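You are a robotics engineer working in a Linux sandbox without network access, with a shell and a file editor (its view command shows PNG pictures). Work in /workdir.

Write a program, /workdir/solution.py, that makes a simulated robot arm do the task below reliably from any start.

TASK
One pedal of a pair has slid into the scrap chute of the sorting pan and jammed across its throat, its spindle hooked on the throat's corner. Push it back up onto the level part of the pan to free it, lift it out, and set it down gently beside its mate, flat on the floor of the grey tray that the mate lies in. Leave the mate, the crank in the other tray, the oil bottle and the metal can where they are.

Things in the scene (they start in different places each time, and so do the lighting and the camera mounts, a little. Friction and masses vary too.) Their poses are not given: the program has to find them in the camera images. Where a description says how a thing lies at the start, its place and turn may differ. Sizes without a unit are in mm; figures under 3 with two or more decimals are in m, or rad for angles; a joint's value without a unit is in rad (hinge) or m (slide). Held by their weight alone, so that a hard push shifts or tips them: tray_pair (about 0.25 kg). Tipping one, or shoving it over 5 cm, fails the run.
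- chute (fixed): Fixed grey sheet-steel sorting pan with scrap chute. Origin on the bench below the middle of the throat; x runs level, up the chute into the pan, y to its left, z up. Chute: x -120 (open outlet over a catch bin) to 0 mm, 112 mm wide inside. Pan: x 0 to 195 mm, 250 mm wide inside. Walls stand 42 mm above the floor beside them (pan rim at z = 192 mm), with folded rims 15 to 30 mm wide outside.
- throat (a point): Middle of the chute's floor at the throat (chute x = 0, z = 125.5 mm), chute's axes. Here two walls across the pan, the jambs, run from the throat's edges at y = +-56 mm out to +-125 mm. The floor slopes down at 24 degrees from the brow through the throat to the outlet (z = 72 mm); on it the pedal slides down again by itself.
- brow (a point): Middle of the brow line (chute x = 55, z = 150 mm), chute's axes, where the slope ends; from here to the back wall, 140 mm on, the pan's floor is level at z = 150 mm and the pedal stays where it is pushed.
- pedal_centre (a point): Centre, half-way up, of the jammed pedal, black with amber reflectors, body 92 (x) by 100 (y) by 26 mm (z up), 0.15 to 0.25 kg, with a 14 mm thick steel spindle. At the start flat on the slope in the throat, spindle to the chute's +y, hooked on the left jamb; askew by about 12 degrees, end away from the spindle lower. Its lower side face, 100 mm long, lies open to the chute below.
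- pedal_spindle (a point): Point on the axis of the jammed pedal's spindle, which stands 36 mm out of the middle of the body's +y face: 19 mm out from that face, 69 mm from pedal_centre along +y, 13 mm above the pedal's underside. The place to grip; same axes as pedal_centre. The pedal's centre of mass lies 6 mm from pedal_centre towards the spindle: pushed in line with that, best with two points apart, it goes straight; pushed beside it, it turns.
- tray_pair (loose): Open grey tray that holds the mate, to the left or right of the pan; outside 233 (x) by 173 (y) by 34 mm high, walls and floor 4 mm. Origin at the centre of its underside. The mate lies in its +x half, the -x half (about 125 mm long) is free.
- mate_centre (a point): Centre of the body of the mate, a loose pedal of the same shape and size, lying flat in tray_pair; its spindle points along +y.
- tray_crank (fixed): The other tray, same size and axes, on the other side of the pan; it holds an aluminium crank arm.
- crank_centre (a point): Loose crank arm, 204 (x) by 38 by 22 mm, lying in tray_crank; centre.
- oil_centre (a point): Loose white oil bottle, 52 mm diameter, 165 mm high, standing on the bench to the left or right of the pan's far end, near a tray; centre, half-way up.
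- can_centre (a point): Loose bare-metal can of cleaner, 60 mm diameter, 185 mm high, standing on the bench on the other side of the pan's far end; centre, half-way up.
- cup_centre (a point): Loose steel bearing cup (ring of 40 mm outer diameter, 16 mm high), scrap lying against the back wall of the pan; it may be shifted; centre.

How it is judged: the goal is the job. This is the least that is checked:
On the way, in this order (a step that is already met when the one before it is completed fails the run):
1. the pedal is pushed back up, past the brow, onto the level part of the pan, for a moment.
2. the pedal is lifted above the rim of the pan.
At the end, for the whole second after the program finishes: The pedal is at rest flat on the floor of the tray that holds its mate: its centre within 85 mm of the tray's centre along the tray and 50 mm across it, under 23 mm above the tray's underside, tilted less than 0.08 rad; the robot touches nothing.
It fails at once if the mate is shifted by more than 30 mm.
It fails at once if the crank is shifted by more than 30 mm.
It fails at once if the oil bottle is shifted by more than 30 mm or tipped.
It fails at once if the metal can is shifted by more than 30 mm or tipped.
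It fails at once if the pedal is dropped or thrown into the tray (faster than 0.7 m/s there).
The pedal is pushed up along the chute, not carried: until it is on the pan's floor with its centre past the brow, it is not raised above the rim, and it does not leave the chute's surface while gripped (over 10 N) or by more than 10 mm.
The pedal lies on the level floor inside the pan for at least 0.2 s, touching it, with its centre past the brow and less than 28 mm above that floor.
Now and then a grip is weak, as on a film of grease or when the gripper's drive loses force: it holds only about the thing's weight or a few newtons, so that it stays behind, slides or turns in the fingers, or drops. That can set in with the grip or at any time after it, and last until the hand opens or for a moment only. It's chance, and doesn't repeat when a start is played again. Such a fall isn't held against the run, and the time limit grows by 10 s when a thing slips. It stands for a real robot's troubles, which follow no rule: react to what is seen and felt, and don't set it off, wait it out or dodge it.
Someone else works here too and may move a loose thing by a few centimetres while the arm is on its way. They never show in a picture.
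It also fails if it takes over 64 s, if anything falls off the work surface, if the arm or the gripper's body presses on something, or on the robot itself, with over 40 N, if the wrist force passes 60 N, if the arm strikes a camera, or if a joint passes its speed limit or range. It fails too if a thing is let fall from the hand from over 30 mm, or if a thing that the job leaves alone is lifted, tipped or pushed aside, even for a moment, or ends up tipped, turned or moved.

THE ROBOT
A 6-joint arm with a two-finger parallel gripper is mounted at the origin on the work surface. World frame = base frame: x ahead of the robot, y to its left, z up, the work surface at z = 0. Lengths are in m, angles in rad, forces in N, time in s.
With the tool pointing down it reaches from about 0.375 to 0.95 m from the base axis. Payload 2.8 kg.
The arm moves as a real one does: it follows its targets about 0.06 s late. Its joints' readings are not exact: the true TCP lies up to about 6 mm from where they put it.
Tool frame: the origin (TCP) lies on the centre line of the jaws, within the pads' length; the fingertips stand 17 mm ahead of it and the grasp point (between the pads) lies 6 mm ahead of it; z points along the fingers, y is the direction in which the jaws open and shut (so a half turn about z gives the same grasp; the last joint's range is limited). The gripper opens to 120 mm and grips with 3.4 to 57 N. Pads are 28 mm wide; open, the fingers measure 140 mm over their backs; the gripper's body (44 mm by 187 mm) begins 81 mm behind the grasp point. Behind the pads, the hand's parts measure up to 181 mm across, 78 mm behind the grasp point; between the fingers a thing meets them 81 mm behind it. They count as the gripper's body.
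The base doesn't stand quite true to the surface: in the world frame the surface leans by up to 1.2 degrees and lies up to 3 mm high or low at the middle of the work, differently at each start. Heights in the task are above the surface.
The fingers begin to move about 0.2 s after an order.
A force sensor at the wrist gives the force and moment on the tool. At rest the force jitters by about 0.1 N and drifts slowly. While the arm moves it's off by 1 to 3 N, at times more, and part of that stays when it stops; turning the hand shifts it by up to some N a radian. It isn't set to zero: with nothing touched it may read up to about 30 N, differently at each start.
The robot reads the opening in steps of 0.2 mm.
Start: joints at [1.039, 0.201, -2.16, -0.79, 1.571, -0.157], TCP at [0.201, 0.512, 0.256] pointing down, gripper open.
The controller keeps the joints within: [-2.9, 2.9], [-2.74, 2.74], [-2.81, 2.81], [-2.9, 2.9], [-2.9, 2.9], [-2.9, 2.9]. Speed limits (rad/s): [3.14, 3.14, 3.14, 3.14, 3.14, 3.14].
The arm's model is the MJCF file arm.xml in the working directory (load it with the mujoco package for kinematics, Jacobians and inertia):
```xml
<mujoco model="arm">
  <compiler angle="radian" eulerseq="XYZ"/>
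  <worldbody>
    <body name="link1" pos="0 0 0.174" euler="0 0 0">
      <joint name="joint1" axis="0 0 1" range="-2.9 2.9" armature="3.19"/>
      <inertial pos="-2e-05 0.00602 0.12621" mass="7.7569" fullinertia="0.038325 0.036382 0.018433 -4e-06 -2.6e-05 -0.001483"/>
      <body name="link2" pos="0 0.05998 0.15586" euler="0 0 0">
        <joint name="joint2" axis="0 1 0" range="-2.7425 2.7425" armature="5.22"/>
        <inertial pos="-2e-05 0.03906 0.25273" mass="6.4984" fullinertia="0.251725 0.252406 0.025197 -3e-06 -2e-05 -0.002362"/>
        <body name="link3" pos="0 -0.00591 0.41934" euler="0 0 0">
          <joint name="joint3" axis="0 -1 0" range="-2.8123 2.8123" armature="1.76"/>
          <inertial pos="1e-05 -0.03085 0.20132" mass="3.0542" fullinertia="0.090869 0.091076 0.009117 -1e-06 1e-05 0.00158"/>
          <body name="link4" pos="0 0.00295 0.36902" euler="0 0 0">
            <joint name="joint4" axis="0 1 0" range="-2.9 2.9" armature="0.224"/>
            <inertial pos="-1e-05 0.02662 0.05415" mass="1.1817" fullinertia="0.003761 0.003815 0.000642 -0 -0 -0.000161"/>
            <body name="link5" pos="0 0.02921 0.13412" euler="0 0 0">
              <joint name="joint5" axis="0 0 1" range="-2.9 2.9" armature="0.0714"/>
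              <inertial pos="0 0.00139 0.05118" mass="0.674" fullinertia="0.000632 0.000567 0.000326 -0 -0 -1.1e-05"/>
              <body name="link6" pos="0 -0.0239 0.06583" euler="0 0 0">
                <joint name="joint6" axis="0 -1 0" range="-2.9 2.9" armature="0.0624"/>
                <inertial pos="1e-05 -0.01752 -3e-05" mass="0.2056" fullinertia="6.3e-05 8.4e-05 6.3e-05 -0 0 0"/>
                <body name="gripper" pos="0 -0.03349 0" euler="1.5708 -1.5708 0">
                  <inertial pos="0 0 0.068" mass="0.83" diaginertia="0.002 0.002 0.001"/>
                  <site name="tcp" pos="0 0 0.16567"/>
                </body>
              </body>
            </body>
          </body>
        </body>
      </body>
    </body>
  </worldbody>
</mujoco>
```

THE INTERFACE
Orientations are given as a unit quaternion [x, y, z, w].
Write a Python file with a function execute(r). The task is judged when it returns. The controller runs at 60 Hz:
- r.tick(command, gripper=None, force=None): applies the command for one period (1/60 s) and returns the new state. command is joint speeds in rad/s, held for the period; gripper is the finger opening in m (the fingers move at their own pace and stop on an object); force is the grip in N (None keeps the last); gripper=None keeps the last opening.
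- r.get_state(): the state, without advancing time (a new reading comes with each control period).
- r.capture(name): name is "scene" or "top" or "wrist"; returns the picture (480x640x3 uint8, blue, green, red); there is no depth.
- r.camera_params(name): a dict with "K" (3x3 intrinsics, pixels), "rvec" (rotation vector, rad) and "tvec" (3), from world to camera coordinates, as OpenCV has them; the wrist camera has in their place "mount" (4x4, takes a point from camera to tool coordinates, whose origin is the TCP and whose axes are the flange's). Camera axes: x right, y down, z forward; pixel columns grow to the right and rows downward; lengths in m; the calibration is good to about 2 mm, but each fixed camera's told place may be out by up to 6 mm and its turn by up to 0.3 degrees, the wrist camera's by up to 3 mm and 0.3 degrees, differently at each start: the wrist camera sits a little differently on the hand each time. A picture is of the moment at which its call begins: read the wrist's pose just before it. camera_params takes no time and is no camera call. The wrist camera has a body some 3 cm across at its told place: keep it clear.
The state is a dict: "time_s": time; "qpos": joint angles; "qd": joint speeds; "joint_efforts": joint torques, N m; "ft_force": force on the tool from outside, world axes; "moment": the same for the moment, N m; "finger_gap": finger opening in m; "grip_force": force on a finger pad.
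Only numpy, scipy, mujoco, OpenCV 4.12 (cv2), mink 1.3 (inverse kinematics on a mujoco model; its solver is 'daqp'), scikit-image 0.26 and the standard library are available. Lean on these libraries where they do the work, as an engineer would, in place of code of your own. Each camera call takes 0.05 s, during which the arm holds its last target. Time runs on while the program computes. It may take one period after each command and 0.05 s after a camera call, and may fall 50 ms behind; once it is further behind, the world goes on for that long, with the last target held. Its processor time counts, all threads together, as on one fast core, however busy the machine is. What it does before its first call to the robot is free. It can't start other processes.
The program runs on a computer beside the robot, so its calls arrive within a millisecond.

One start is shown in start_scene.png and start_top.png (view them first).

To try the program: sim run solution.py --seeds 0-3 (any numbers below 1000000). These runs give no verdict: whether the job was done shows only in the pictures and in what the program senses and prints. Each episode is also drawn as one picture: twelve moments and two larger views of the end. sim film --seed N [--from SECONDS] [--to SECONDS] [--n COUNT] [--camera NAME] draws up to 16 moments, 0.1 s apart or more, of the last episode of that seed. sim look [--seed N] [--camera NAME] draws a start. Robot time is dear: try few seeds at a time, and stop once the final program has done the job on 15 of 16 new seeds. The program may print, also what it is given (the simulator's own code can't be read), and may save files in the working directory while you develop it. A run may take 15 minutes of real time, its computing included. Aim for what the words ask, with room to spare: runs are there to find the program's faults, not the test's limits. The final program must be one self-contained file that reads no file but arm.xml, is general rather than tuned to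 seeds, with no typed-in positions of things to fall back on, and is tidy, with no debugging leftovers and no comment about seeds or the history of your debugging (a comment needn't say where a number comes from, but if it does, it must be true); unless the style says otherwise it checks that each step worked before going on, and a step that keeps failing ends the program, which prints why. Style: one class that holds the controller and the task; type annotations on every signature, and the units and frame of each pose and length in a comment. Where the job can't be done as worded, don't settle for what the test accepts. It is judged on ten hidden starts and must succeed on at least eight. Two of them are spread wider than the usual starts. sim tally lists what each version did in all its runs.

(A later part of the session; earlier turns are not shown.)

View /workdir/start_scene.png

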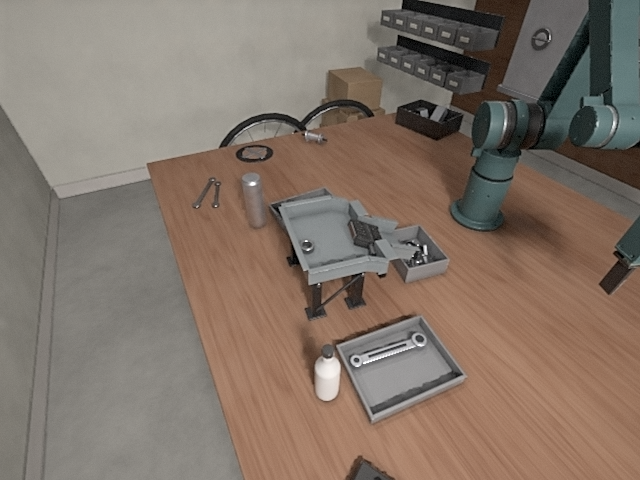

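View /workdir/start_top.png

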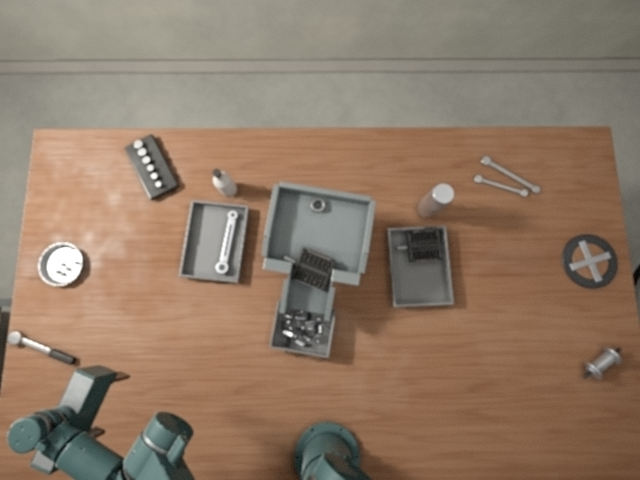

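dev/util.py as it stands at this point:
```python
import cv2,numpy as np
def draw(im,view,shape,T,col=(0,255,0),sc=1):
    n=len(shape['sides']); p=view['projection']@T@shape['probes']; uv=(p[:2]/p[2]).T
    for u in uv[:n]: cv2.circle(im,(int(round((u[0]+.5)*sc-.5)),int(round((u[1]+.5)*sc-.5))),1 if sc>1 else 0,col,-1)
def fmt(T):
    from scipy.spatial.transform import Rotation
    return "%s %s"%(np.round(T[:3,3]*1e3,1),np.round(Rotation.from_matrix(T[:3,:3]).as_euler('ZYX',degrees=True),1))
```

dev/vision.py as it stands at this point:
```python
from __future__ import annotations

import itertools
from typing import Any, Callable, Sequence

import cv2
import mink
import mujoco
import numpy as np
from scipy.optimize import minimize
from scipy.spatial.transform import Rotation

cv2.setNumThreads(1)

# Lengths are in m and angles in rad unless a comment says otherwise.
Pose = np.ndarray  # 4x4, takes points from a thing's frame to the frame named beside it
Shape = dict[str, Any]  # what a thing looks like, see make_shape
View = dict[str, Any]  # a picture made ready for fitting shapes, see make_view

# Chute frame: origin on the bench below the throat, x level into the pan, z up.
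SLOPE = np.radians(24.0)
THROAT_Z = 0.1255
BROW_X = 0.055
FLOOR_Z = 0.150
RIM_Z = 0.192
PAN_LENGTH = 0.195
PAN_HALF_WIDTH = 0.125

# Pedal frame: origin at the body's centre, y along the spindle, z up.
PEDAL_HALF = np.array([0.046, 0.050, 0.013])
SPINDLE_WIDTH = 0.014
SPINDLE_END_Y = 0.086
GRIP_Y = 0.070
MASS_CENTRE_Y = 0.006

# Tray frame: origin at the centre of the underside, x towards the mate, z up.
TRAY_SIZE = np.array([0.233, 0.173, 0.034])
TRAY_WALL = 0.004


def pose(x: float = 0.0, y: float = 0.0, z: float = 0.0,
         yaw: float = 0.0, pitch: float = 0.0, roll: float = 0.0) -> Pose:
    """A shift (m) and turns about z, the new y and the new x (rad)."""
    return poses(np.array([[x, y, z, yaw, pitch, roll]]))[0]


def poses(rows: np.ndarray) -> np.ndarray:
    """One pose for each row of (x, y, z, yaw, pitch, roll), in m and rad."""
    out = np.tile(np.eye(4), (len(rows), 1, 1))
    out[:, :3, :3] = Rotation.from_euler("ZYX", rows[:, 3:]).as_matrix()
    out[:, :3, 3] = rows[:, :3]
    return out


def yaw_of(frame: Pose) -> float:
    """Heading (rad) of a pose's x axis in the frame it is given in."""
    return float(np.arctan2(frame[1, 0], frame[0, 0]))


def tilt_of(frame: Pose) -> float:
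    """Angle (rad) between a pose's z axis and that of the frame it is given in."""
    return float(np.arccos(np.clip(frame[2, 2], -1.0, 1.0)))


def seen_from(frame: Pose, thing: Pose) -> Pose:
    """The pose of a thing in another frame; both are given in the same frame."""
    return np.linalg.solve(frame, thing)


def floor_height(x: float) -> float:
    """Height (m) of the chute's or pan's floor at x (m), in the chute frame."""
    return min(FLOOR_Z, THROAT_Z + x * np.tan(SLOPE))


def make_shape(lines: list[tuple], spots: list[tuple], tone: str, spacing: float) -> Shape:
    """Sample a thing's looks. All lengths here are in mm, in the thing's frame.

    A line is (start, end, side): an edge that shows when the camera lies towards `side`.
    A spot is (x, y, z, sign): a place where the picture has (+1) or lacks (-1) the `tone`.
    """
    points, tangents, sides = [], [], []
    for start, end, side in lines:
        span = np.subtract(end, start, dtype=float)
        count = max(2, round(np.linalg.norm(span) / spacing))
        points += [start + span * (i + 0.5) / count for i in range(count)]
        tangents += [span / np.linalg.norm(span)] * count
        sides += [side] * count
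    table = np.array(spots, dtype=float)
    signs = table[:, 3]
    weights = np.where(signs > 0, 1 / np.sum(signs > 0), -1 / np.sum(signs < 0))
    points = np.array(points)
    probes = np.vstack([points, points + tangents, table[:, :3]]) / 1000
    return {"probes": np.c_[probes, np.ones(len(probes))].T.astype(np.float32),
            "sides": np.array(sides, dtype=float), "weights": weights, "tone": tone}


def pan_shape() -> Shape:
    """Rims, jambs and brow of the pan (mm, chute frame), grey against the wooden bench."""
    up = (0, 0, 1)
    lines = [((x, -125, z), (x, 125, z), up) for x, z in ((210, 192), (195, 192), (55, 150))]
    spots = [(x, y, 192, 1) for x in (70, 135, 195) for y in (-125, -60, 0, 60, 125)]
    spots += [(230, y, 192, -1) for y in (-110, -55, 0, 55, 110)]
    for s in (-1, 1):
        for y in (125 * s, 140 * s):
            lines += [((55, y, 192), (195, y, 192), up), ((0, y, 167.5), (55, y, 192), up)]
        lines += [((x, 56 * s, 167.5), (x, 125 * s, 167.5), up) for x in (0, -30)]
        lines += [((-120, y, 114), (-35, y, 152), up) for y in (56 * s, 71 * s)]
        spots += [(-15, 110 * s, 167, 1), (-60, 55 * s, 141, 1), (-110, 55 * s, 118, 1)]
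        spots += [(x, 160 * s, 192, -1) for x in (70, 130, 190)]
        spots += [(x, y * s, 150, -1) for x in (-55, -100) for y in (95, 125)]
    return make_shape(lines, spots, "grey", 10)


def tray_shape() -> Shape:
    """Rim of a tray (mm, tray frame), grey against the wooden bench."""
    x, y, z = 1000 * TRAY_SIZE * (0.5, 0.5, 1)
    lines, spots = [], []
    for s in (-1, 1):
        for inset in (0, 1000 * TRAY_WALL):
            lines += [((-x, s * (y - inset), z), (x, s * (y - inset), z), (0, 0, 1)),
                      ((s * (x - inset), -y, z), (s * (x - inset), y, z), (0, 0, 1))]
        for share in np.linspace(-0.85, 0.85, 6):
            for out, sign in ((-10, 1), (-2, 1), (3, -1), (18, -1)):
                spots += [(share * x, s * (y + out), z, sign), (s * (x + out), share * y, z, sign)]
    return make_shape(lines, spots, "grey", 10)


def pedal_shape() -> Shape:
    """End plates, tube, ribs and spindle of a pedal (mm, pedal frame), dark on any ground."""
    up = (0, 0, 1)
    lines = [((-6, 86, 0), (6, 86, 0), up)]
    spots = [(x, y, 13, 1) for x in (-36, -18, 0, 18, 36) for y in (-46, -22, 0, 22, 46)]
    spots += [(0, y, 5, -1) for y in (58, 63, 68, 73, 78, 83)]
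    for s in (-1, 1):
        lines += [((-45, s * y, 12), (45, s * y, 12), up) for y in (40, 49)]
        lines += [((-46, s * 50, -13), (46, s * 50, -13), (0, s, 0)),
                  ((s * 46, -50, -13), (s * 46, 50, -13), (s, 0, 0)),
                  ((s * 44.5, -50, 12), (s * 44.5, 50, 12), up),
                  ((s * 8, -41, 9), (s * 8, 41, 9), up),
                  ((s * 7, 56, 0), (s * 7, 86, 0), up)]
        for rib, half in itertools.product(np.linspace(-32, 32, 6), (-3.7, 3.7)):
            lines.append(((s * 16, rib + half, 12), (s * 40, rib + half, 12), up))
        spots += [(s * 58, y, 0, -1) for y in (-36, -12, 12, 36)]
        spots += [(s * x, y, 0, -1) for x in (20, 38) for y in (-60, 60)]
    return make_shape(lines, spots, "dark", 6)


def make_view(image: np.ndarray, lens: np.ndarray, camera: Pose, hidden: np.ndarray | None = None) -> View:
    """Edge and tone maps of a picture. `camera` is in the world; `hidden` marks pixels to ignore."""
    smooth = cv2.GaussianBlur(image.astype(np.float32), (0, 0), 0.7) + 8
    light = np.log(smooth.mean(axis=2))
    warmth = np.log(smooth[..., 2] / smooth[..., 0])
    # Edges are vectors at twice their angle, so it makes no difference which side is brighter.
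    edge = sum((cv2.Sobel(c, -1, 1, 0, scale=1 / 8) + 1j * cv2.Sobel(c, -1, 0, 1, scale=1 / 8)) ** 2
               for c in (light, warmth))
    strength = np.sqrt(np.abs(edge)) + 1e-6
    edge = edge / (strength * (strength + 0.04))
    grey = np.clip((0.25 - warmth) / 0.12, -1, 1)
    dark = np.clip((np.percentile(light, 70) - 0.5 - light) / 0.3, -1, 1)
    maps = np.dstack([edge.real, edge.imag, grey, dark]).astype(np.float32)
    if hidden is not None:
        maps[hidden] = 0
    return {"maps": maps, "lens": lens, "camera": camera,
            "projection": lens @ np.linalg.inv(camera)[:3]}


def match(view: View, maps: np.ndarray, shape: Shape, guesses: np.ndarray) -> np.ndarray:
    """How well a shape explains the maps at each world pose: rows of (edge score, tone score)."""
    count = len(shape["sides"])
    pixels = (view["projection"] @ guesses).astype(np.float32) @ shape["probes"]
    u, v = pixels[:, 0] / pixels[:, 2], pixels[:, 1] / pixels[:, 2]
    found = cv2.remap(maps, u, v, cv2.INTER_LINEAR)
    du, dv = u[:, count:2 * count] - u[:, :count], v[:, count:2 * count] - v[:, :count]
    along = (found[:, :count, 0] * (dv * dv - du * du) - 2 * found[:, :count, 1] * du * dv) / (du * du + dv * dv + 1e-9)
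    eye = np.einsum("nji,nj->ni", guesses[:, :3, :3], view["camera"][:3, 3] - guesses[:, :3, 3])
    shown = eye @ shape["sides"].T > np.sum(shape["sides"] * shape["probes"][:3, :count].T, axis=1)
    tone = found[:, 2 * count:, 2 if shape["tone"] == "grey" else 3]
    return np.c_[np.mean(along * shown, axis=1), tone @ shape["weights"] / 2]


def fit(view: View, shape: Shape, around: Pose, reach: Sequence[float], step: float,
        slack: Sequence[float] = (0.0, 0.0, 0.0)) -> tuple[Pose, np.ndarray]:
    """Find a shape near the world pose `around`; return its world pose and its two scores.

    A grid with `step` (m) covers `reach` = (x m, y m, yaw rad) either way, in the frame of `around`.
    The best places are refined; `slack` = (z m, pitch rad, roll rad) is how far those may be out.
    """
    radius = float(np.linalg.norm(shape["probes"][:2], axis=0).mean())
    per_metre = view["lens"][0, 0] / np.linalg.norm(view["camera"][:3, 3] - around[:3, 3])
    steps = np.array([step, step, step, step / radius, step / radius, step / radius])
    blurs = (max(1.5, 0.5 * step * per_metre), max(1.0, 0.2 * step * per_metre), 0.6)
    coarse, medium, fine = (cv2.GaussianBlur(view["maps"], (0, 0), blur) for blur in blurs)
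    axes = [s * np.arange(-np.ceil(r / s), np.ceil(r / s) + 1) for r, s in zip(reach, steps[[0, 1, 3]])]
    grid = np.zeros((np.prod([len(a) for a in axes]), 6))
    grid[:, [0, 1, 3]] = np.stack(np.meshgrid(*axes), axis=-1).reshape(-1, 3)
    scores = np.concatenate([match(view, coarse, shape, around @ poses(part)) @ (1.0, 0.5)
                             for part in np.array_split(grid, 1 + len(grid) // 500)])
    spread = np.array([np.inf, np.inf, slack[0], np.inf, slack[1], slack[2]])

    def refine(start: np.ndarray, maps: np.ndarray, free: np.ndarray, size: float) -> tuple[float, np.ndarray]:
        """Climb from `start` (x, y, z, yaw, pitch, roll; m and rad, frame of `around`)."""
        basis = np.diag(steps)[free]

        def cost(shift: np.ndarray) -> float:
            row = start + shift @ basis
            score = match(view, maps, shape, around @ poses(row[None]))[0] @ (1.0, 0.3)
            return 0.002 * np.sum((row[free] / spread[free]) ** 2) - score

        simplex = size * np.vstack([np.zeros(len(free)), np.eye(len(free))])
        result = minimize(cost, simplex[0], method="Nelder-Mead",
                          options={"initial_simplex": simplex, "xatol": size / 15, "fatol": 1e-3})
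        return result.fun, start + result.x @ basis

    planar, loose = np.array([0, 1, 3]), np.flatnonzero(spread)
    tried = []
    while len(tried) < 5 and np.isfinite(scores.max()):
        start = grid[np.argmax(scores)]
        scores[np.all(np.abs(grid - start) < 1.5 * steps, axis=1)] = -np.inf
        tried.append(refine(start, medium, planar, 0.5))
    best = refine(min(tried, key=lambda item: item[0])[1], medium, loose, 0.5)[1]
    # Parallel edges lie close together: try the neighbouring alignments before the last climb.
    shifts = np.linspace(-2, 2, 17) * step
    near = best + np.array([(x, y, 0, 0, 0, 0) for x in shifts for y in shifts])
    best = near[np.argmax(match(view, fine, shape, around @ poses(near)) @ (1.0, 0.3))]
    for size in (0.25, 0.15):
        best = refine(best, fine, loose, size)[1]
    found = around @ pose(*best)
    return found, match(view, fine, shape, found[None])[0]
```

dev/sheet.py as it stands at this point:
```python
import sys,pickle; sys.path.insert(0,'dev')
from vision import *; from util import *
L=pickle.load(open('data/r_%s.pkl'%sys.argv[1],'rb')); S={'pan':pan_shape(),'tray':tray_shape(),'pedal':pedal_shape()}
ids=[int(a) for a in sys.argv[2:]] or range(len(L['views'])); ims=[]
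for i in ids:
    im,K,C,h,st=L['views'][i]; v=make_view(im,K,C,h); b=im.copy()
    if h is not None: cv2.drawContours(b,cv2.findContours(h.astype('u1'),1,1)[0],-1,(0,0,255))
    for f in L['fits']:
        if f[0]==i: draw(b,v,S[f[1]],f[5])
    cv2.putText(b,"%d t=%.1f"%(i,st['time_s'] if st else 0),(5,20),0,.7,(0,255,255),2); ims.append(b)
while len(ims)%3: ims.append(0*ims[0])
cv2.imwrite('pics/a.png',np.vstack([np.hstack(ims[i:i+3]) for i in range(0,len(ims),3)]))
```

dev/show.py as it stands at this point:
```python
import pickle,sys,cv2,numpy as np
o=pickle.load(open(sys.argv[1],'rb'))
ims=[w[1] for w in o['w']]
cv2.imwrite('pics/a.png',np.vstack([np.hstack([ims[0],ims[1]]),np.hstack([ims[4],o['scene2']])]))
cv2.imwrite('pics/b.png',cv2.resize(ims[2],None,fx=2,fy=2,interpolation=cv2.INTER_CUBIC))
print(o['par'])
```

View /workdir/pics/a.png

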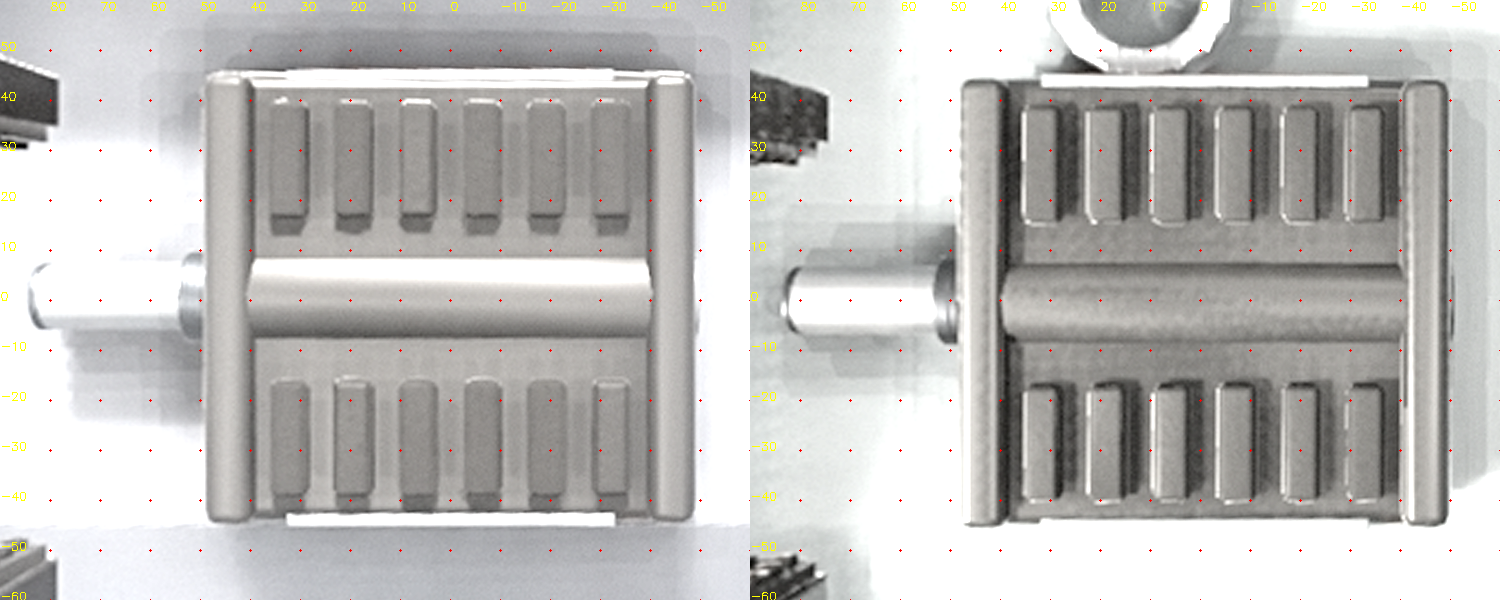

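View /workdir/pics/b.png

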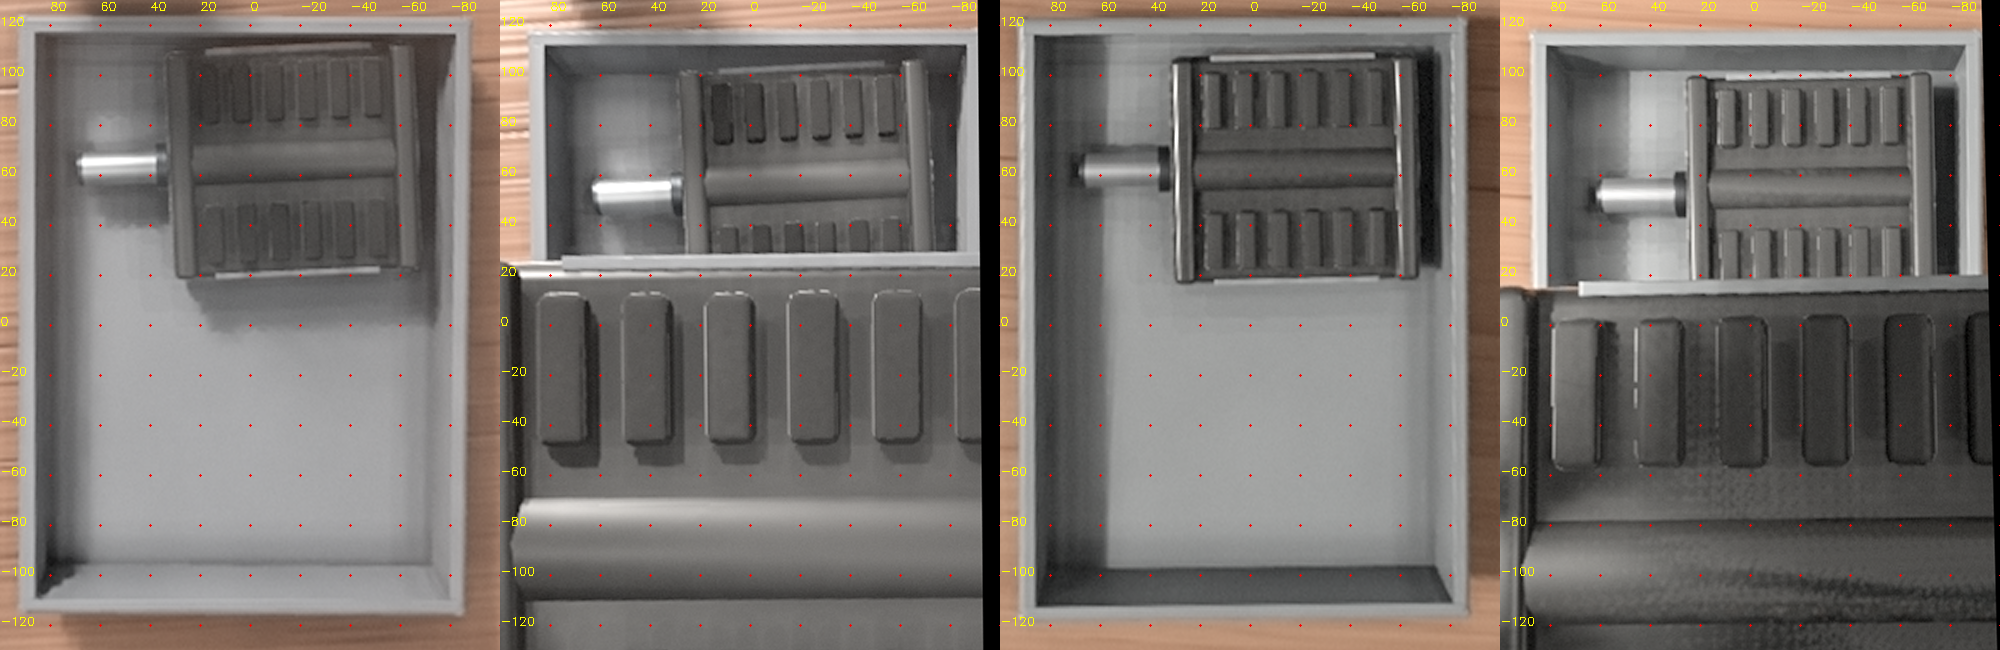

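```bash
cd /workdir; python - <<'E'
s=open('dev/vision.py').read()
a=s.index('def tray_shape'); b=s.index('def make_view')
s=s[:a]+'''def tray_shape() -> Shape:
    """Rim and floor of a tray (mm, tray frame), grey against the wooden bench."""
    x, y, z = 1000 * TRAY_INSIDE
    lines, spots = [], []
    for s in (-1, 1):
        for out, height in ((0, z), (LIP, z), (0, 1000 * TRAY_FLOOR)):
            lines += [((-x, s * (y + out), height), (x, s * (y + out), height), (0, 0, 1) if height == z else (0, -s, 0)),
                      ((s * (x + out), -y, height), (s * (x + out), y, height), (0, 0, 1) if height == z else (-s, 0, 0))]
        for share in np.linspace(-0.85, 0.85, 6):
            for out, sign in ((-6, 1), (3, 1), (8, -1), (22, -1)):
                spots += [(share * x, s * (y + out), z, sign), (s * (x + out), share * y, z, sign)]
    return make_shape(lines, spots, "grey", 10)


def pedal_shape() -> Shape:
    """End plates, tube, ribs and spindle of a pedal (mm, pedal frame), dark on any ground."""
    up = (0, 0, 1)
    lines = [((-5, 86, 2), (5, 86, 2), up)] * 4
    spots = [(x, y, 12, 1) for x in (-36, -18, 0, 18, 36) for y in (-45, -22, 0, 22, 42, 46)]
    spots += [(x, y, 5, -1) for x in (-2, 2) for y in (57, 63, 69, 75, 82)]
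    for s in (-1, 1):
        lines += [((-45, s * y, z), (45, s * y, z), up) for y, z in ((40, 12), (49.5, 10.5))]
        lines += [((-45, s * 50, -11), (45, s * 50, -11), (0, s, 0)),
                  ((s * 45, -50, -11), (s * 45, 50, -11), (s, 0, 0)),
                  ((s * 44.5, -50, 10), (s * 44.5, 50, 10), up),
                  ((s * 8, -40, 10), (s * 8, 40, 10), up),
                  ((s * 7, 56, 0), (s * 7, 86, 0), up)]
        for rib in np.linspace(-32.2, 32.2, 6):
            lines += [((s * 16, y, 12), (s * 40, y, 12), up) for y in (rib - 3.6, rib + 3.6)]
            lines.append(((s * 16, rib - 3, 12), (s * 16, rib + 3, 12), up))
        spots += [(s * 54, y, 5, -1) for y in (-36, -12, 12, 36)]
        spots += [(s * x, y, 5, -1) for x in (20, 38) for y in (-56, 55, 60)]
    return make_shape(lines, spots, "dark", 6)


'''+s[b:]
s=s.replace("TRAY_SIZE = np.array([0.233, 0.173, 0.034])\nTRAY_WALL = 0.004","TRAY_INSIDE = np.array([0.1125, 0.0825, 0.034])  # half length, half width, rim height\nTRAY_FLOOR = 0.004\nLIP = 5.5")
s=s.replace("np.clip((np.percentile(light, 70) - 0.5 - light) / 0.3, -1, 1)","np.clip((np.median(light) - light) / 0.4, -2, 2)")
open('dev/vision.py','w').write(s)
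E
cat > dev/t2.py <<'E'
import sys,pickle; sys.path.insert(0,'dev')
import vision
from vision import *; from util import *
for t in ('70864','72737'):
    L=pickle.load(open('data/r_%s.pkl'%t,'rb')); V=[make_view(*v[:4]) for v in L['views']]
    print(t)
    for lip in (4.5,5,5.5,6,6.5):
        vision.LIP=lip; f=[f for f in L['fits'] if f[0]==1][0]; T,s=fit(V[1],tray_shape(),f[2],*f[3]); print(lip,fmt(T),s.round(3))
    vision.LIP=5.5; P=pedal_shape(); T,s=fit(V[1],tray_shape(),f[2],*f[3])
    M,s=fit(V[1],P,T@pose(.055,-.018,.017),(.03,.03,.25),.005); print('mate',fmt(seen_from(T,M)),s.round(2))
    T7,s=fit(V[7],tray_shape(),T,(.05,.05,.25),.006); print('t7',fmt(seen_from(T,T7)),s.round(2))
    for i in (7,9,10):
      for sl in ((0,0,0),(.01,0,0)):
        M2,s=fit(V[i],P,M,(.04,.04,.2),.004,sl); print('m',i,fmt(seen_from(M,M2)),s.round(2))
    for f in L['fits']:
        if f[1]=='pedal' and f[0] in(2,3,5,6,8,10): T,s=fit(V[f[0]],P,f[2],*f[3]); print(f[0],fmt(T),s.round(2),f[6].round(2))
    S=L['states']; ts=np.array([s['time_s'] for s in S]); 
    img=np.full((900,1600,3),255,'u1')
    for k,(key,sc) in enumerate((('ft_force',20),('moment',900))):
        d=np.array([s[key] for s in S]); d-=d[np.searchsorted(ts,14.5)]
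        for g in range(-10,11): cv2.line(img,(0,int(225+450*k+g*(20 if k==0 else 45))),(1600,int(225+450*k+g*(20 if k==0 else 45))),(230,230,230)) if (k==0 or abs(g)<5) else 0
        for j,c in enumerate(((0,0,255),(0,160,0),(255,0,0))): cv2.polylines(img,[np.c_[ts*57,225+450*k-d[:,j]*sc].astype('i4')],False,c)
    for x in range(28): cv2.putText(img,str(x),(x*57,450),0,.5,(0,0,0))
    cv2.imwrite('pics/a.png' if t=='70864' else 'pics/b.png',img)
    print([ (round(s['time_s'],1),round(s['grip_force'],1),s['finger_gap']) for s in S[900:1300:30]])
E
python dev/t2.py
```

View /workdir/pics/a.png

```text
70864
4.5 [ 554.  -330.9    7. ] [-3.5  0.6 -0.3] [0.578 0.96 ]
5 [ 554.  -330.9    6.6] [-3.5  0.6 -0.4] [0.596 0.955]
5.5 [ 553.9 -330.9    6.3] [-3.5  0.6 -0.3] [0.607 0.951]
6 [ 553.7 -330.9    5.8] [-3.5  0.7 -0.2] [0.609 0.944]
6.5 [ 553.6 -331.     5.2] [-3.5  0.8 -0.2] [0.602 0.934]
mate [ 61.1 -20.   17. ] [2.4 0.  0. ] [0.35 0.53]
t7 [ 2.2 -2.   0. ] [-0.  0. -0.] [0.22 0.31]
m 7 [ 1.9 -2.4  0. ] [0.1 0.  0. ] [0.29 0.29]
m 7 [ 1.3 -2.5  2.2] [0.3 0.  0. ] [0.3  0.28]
m 9 [ 1.3 -2.1  0. ] [0.1 0.  0. ] [0.21 0.42]
m 9 [ 2.  -1.8 -2. ] [0.1 0.  0. ] [0.22 0.42]
m 10 [ 7.8 -6.2  0. ] [-2.4  0.   0. ] [0.43 0.41]
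m 10 [ 7.8 -6.2  0. ] [-2.4  0.   0. ] [0.43 0.41]
2 [504.8 -13.  143.5] [ -0.1 -22.5   5.6] [0.44 0.73] [0.42 0.74]
3 [612.   20.7 166.5] [14.1  0.8  0. ] [0.4  0.42] [0.43 0.33]
3 [612.4  21.3 165.6] [14.  -2.4  1.9] [0.42 0.45] [0.44 0.34]
5 [614.2  21.4 166.3] [13.7 -1.2  0.9] [0.3  0.04] [ 0.31 -0.13]
6 [613.6  21.7 244.4] [13.5  0.1  1.1] [0.29 0.14] [ 0.31 -0.01]
8 [ 501.7 -350.6  244.5] [-3.4  0.7  0.6] [0.35 0.22] [0.33 0.13]
10 [ 522.3 -346.9   22.4] [-5.5 -3.6  3.3] [0.42 0.44] [0.41 0.24]
[(16.4, 8.4, 0.04998), (16.9, 0.8, 0.04998), (17.4, 55.0, 0.013056), (18.0, 55.0, 0.013056), (18.5, 55.0, 0.013056), (19.0, 55.0, 0.013056), (19.5, 55.0, 0.013056), (20.0, 55.0, 0.013056), (20.5, 55.0, 0.013056), (21.1, 55.0, 0.013056), (21.7, 55.0, 0.013056), (22.2, 55.0, 0.013056), (22.7, 55.0, 0.013056), (23.3, 55.0, 0.013056)]
72737
4.5 [ 4.600e+02  3.515e+02 -3.000e-01] [3.8 0.4 0.5] [0.575 0.731]
5 [459.7 351.3  -0.9] [3.9 0.4 0.6] [0.584 0.729]
5.5 [459.4 351.2  -1.8] [3.9 0.4 0.6] [0.586 0.725]
6 [459.1 351.1  -2.5] [3.9 0.3 0.8] [0.579 0.722]
6.5 [458.6 351.   -3.6] [3.8 0.5 1. ] [0.565 0.717]
mate [ 62.2 -19.8  17. ] [1. 0. 0.] [0.44 0.56]
t7 [12.   1.8 -0. ] [ 0.  0. -0.] [0.27 0.33]
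m 7 [5.3 2.5 0. ] [-0.6  0.   0. ] [0.3  0.34]
m 7 [ 2.3  2.3 11.7] [1. 0. 0.] [0.34 0.3 ]
m 9 [5.  1.8 0. ] [-0.4  0.   0. ] [0.18 0.53]
m 9 [2.5 2.3 6.9] [-0.3  0.   0. ] [0.21 0.52]
m 10 [-40.1  -1.    0. ] [-5.8  0.   0. ] [0.12 0.71]
m 10 [-41.1  -1.3   4.9] [-4.3  0.   0. ] [0.15 0.7 ]
2 [530.1 -71.3 142.6] [-30.1 -23.7   6.1] [0.48 0.48] [0.45 0.51]
3 [640.2 -91.1 168.7] [-15.4  -0.4   0.1] [0.48 0.55] [0.47 0.4 ]
3 [640.3 -91.1 168.7] [-15.4  -2.4   0.5] [0.48 0.55] [0.49 0.4 ]
5 [638.6 -90.6 167.5] [-15.2   0.3  -0.7] [0.33 0.46] [0.25 0.46]
6 [638.4 -90.1 244.7] [-15.1   0.1  -1.3] [0.33 0.39] [0.33 0.31]
8 [413.4 330.5 245. ] [ 4.3  4.6 -1.8] [0.34 0.58] [0.31 0.37]
10 [429.9 334.9  23.8] [2.9 0.8 0.2] [0.31 0.79] [0.26 0.57]
[(16.4, 0.2, 0.032232), (17.0, 55.0, 0.013056), (17.5, 55.0, 0.013056), (18.0, 55.0, 0.013056), (18.5, 55.0, 0.013056), (19.0, 55.0, 0.013056), (19.5, 55.0, 0.013056), (20.0, 55.0, 0.013056), (20.5, 55.0, 0.013056), (21.2, 55.0, 0.013056), (21.7, 55.0, 0.013056), (22.2, 55.0, 0.013056), (22.7, 55.0, 0.013056), (23.3, 55.0, 0.013056)]
```

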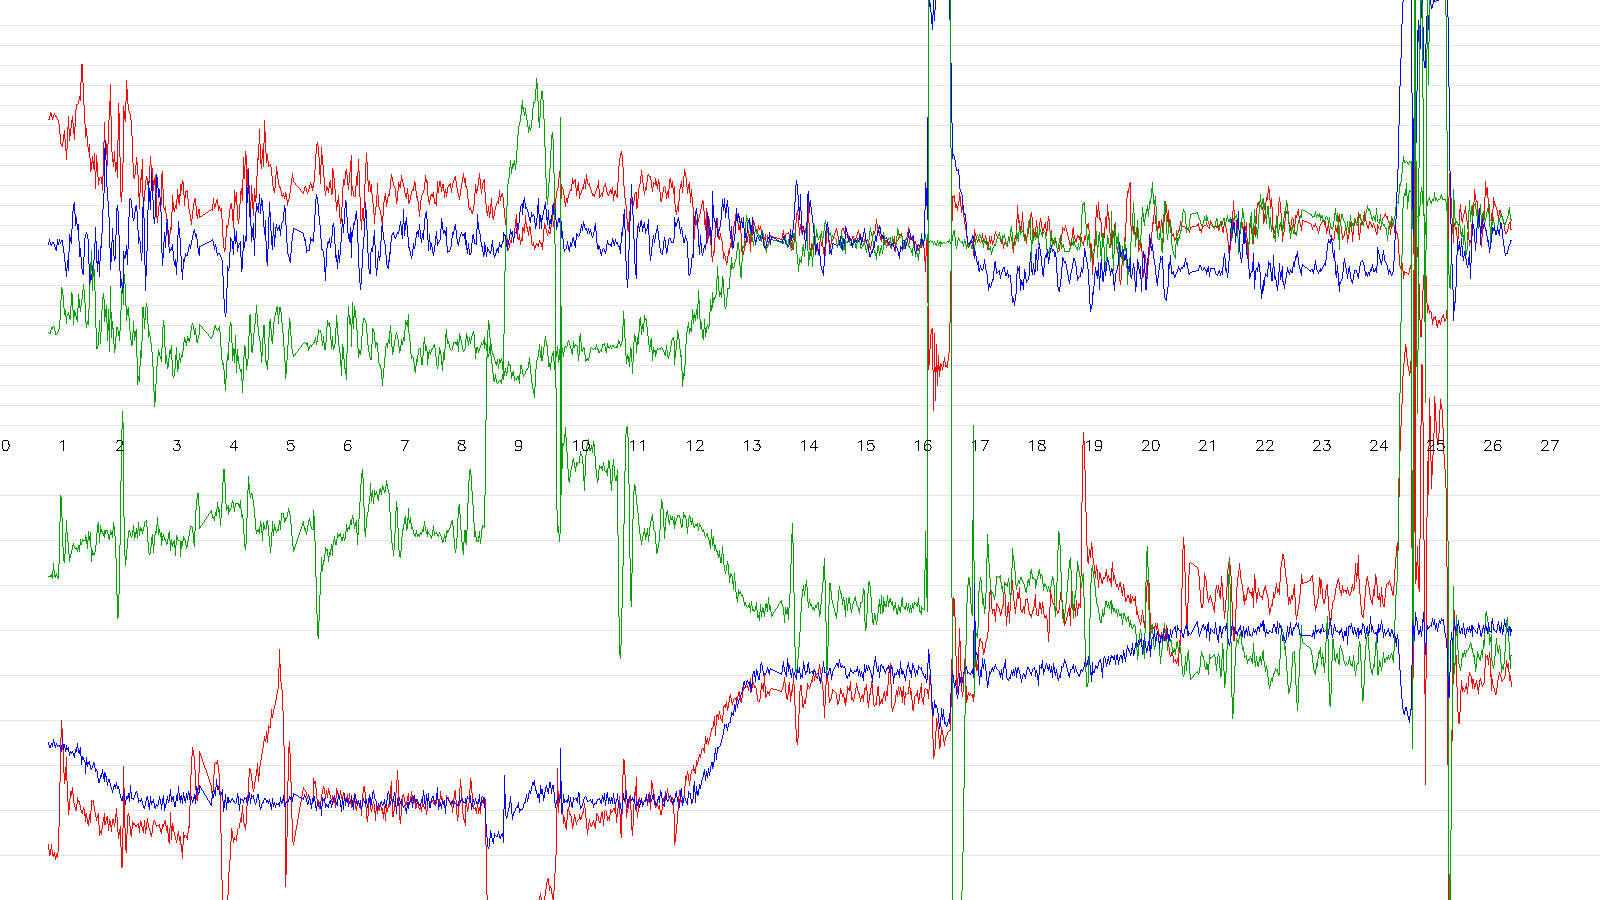

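```bash
cd /workdir; cat > dev/tr.py <<'E'
import sys,pickle,mujoco,numpy as np
np.set_printoptions(precision=1,suppress=True,linewidth=170)
from scipy.spatial.transform import Rotation
m=mujoco.MjModel.from_xml_path('arm.xml'); d=mujoco.MjData(m)
L=pickle.load(open('data/r_%s.pkl'%sys.argv[1],'rb')); a,b,k=float(sys.argv[2]),float(sys.argv[3]),int(sys.argv[4])
S=[s for s in L['states'] if a<=s['time_s']<=b]
for s in S[::k]:
    d.qpos[:]=s['qpos']; mujoco.mj_kinematics(m,d); R=d.site_xmat.reshape(3,3)@np.diag([1,-1,-1])
    print("%.2f"%s['time_s'],d.site_xpos[0]*1e3,Rotation.from_matrix(R).as_euler('ZYX',degrees=True),s['ft_force']-S[0]['ft_force'],(s['moment']-S[0]['moment'])*100,"%.1f %.1f"%(s['finger_gap']*1e3,s['grip_force']))
E
python dev/tr.py 70864 24.2 25.6 3; python dev/tr.py 70864 15.9 17.2 3;  sim film --seed 1 --from 24.2 --to 25.7 --n 8 --camera wrist
```

```text
24.21 [ 516.2 -277.4   34.5] [-93.3  -1.3  -1.9] [0. 0. 0.] [0. 0. 0.] 13.1 55.0
24.26 [ 516.2 -277.4   33.5] [-93.3  -1.3  -1.9] [ 0.5  0.1 -0.1] [-0.9 -0.4  0.5] 13.1 55.0
24.31 [ 515.9 -277.2   32.1] [-93.3  -1.3  -2. ] [ 0.7 -0.3 -0.3] [ 0.3 -0.1 -0.5] 13.1 55.0
24.36 [ 515.7 -277.    30.8] [-93.3  -1.3  -2. ] [ 0.3 -0.3 -0.9] [0.9 0.5 0.3] 13.1 55.0
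24.41 [ 515.5 -276.9   29.4] [-93.3  -1.3  -2. ] [ 0.2  0.3 -1. ] [0.6 0.8 0.2] 13.1 55.0
24.46 [ 515.4 -276.8   28.2] [-93.3  -1.3  -2. ] [0.  0.2 0.2] [ 1.8  2.3 -0.3] 13.1 55.0
24.51 [ 515.8 -277.1   27.6] [-93.3  -1.3  -1.9] [-0.2  0.9  2.9] [ 5.2  8.5 -1.1] 13.1 55.0
24.56 [ 516.5 -277.6   27.3] [-93.3  -1.4  -1.8] [-1.8  1.9  7.8] [13.5 25.1 -3.6] 13.1 55.0
24.61 [ 517.1 -278.1   27.2] [-93.3  -1.5  -1.7] [-1.8  2.8 12.6] [23.  49.2 -8. ] 13.1 55.0
24.66 [ 517.4 -278.2   27.1] [-93.3  -1.5  -1.6] [-2.2  3.  13.2] [27.6 51.7 -8.5] 13.1 55.0
24.71 [ 517.4 -278.2   27.1] [-93.3  -1.5  -1.6] [-2.3  2.9 13.2] [25.1 51.7 -9.6] 13.1 55.0
24.76 [ 517.4 -278.2   27.1] [-93.3  -1.5  -1.6] [-2.2  3.1 13.5] [26.8 52.1 -8.7] 13.1 55.0
24.81 [ 516.4 -278.2   26.2] [-93.3  -1.5  -1.8] [-3.9  1.7 15.4] [15.7 81.7 -1.1] 19.2 7.2
24.86 [ 516.7 -278.3   26.5] [-93.3  -1.5  -1.8] [-0.9  0.3  5.7] [ 1.7 37.8  1.5] 30.4 1.6
24.91 [ 516.6 -278.3   26.5] [-93.3  -1.6  -1.8] [-3.7  0.4  9.7] [ 0.2 67.8 -0.2] 36.7 4.5
24.96 [ 516.7 -278.4   26.4] [-93.3  -1.5  -1.7] [-3.7  1.5 13.2] [25.3 72.9  0.6] 38.8 6.4
25.01 [ 516.8 -278.4   26.5] [-93.3  -1.6  -1.8] [-1.5 -0.6  9.4] [-21.2  28.7  -2.6] 39.6 4.2
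25.06 [ 516.6 -278.4   26.5] [-93.3  -1.5  -1.8] [-3.9  1.1 11.3] [11.  64.   0.3] 39.8 5.3
25.11 [ 516.6 -278.4   26.5] [-93.3  -1.6  -1.8] [-4.2  1.  12.4] [11.7 81.   0.5] 40.0 5.7
25.16 [ 516.6 -278.4   26.5] [-93.3  -1.5  -1.8] [-4.5  1.3 12.7] [19.4 84.6  1.2] 40.0 6.0
25.21 [ 516.6 -278.4   26.5] [-93.3  -1.6  -1.8] [-4.7  1.2 13. ] [17.8 86.4  0.8] 40.0 5.9
25.26 [ 516.6 -278.4   26.5] [-93.3  -1.6  -1.8] [-4.6  1.2 12.9] [19.  87.2  1.2] 40.0 6.0
25.31 [ 516.6 -278.4   26.5] [-93.3  -1.6  -1.8] [-4.5  1.2 12.9] [20.3 86.4  1.2] 40.0 6.0
25.36 [ 516.6 -278.4   26.5] [-93.3  -1.5  -1.8] [-4.6  1.2 14.5] [13.3 79.6 -0.5] 40.0 6.9
25.41 [ 516.5 -278.4   26.5] [-93.3  -1.5  -1.9] [ 0.4 -1.9 11.2] [-52.  -20.8  -7.3] 40.0 5.3
25.46 [ 515.3 -277.    26.8] [-93.3  -1.1  -2.2] [ 0.9 -0.9  0.4] [-18.6 -11.1  -0.1] 40.0 0.1
25.51 [ 513.4 -274.7   29.3] [-93.3  -0.7  -2.6] [ 0.4  1.7 -3.2] [-0.5  0.9 -0.5] 40.0 0.1
25.56 [ 513.7 -275.2   37. ] [-93.3  -0.8  -2.6] [ 0.1  0.1 -0.8] [-8.7  5.   0.1] 40.0 0.0
15.91 [594.9  87.6 179.3] [-75.8  -0.   -0.8] [0. 0. 0.] [0. 0. 0.] 50.0 0.0
15.96 [594.8  87.6 177.9] [-75.8  -0.   -0.8] [-0.2 -0.4  0.7] [ 1.5 -0.9 -0. ] 50.0 0.0
16.01 [594.8  87.6 176.5] [-75.8  -0.   -0.8] [ 0.1 -0.9  0.3] [-1.5  0.   0.8] 50.0 0.0
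16.06 [594.8  87.6 175.1] [-75.8  -0.   -0.8] [-0.2 -0.9 -0.5] [-0.1  0.1 -0.5] 50.0 0.0
16.11 [594.8  87.6 173.7] [-75.8  -0.   -0.8] [-0.6 -1.1 -0. ] [-1.   0.7  0.7] 50.0 0.0
16.16 [594.8  87.6 172.4] [-75.8  -0.   -0.8] [-0.1  0.2  0.2] [ 1.2 -1.2  0.2] 50.0 0.0
16.21 [594.8  87.6 171.2] [-75.8  -0.   -0.8] [-0.4 -0.3 -0.1] [-1.1 -0.6 -0.2] 50.0 0.0
16.26 [595.   87.6 170.4] [-75.8  -0.   -0.8] [-0.1 -0.2  2.5] [ 0.6  2.3 -1.2] 50.0 0.5
16.31 [595.8  87.6 170.3] [-75.8  -0.1  -0.6] [-6.1 -0.2 12.2] [  1.4 110.3   1.5] 50.0 6.5
16.36 [596.1  87.6 170.3] [-75.8  -0.1  -0.5] [-4.5 -0.2 10.7] [ -2.8 128.8  -4.4] 50.0 5.0
16.41 [596.2  87.7 170.3] [-75.8  -0.1  -0.5] [-8.1 -0.3 17.1] [ -5.5 224.5  -4. ] 50.0 8.4
16.46 [596.2  87.6 170.3] [-75.8  -0.1  -0.5] [-5.8 -0.4 13.1] [ -3.7 165.1  -5. ] 50.0 6.4
16.51 [596.2  87.6 170.3] [-75.8  -0.1  -0.5] [-6.6 -0.4 14.4] [ -5.3 186.7  -6.2] 50.0 7.1
16.56 [596.2  87.7 170.3] [-75.8  -0.1  -0.5] [-6.3 -0.2 13.8] [ -4.8 183.2  -4.3] 50.0 7.0
16.61 [596.2  87.7 170.3] [-75.8  -0.1  -0.5] [-6.3 -0.2 14.1] [ -4.7 180.   -6.1] 50.0 6.9
16.66 [596.2  87.6 170.3] [-75.8  -0.1  -0.5] [-5.6 -0.1 13.6] [ -4.  165.7  -5.8] 50.0 6.7
16.71 [596.1  87.6 170.3] [-75.8  -0.1  -0.6] [2.1 0.  4.3] [  6.7 -36.2   0.1] 50.0 2.1
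16.76 [595.8  87.6 170.3] [-75.8  -0.   -0.6] [ 1.6 -0.3  4.1] [  6.8 -48.1  -1. ] 50.0 2.0
16.81 [595.4  87.6 170.4] [-75.8  -0.   -0.7] [1.8 0.  3.7] [  3.4 -49.2  -2.2] 50.0 1.8
16.86 [594.8  87.6 170.4] [-75.8   0.   -0.8] [ 2.  -0.2  2.7] [  4.6 -44.4  -0.9] 50.0 1.5
16.91 [593.9  87.6 170.6] [-75.8   0.   -1. ] [ 1.2 -0.4  1.6] [  0.7 -24.2  -0.2] 50.0 0.8
16.96 [593.1  87.6 170.6] [-75.8   0.1  -1.1] [ 0.4 -0.5  0.8] [-0.8 -1.1  0.5] 43.9 0.1
17.01 [592.9  87.6 171. ] [-75.8   0.1  -1.1] [-0.2 -0.4 -0.1] [-0.2  2.9 -0.3] 32.2 0.0
17.06 [593.3  87.6 172. ] [-75.8   0.   -1. ] [-0.2 -0.4  0.4] [ 0.  -1.3  0.2] 19.0 0.0
17.11 [593.4  87.6 172.5] [-75.8   0.   -1. ] [ 0.2 -0.2 -0.4] [ 5.1 -3.1  1.4] 13.1 55.0
17.16 [593.2  87.6 172.5] [-75.8   0.   -1. ] [ 0.1 -0.1 -0.9] [ 3.9 -1.6  0.9] 13.1 55.0
picture: /workdir/pics/part_0_1.png
```

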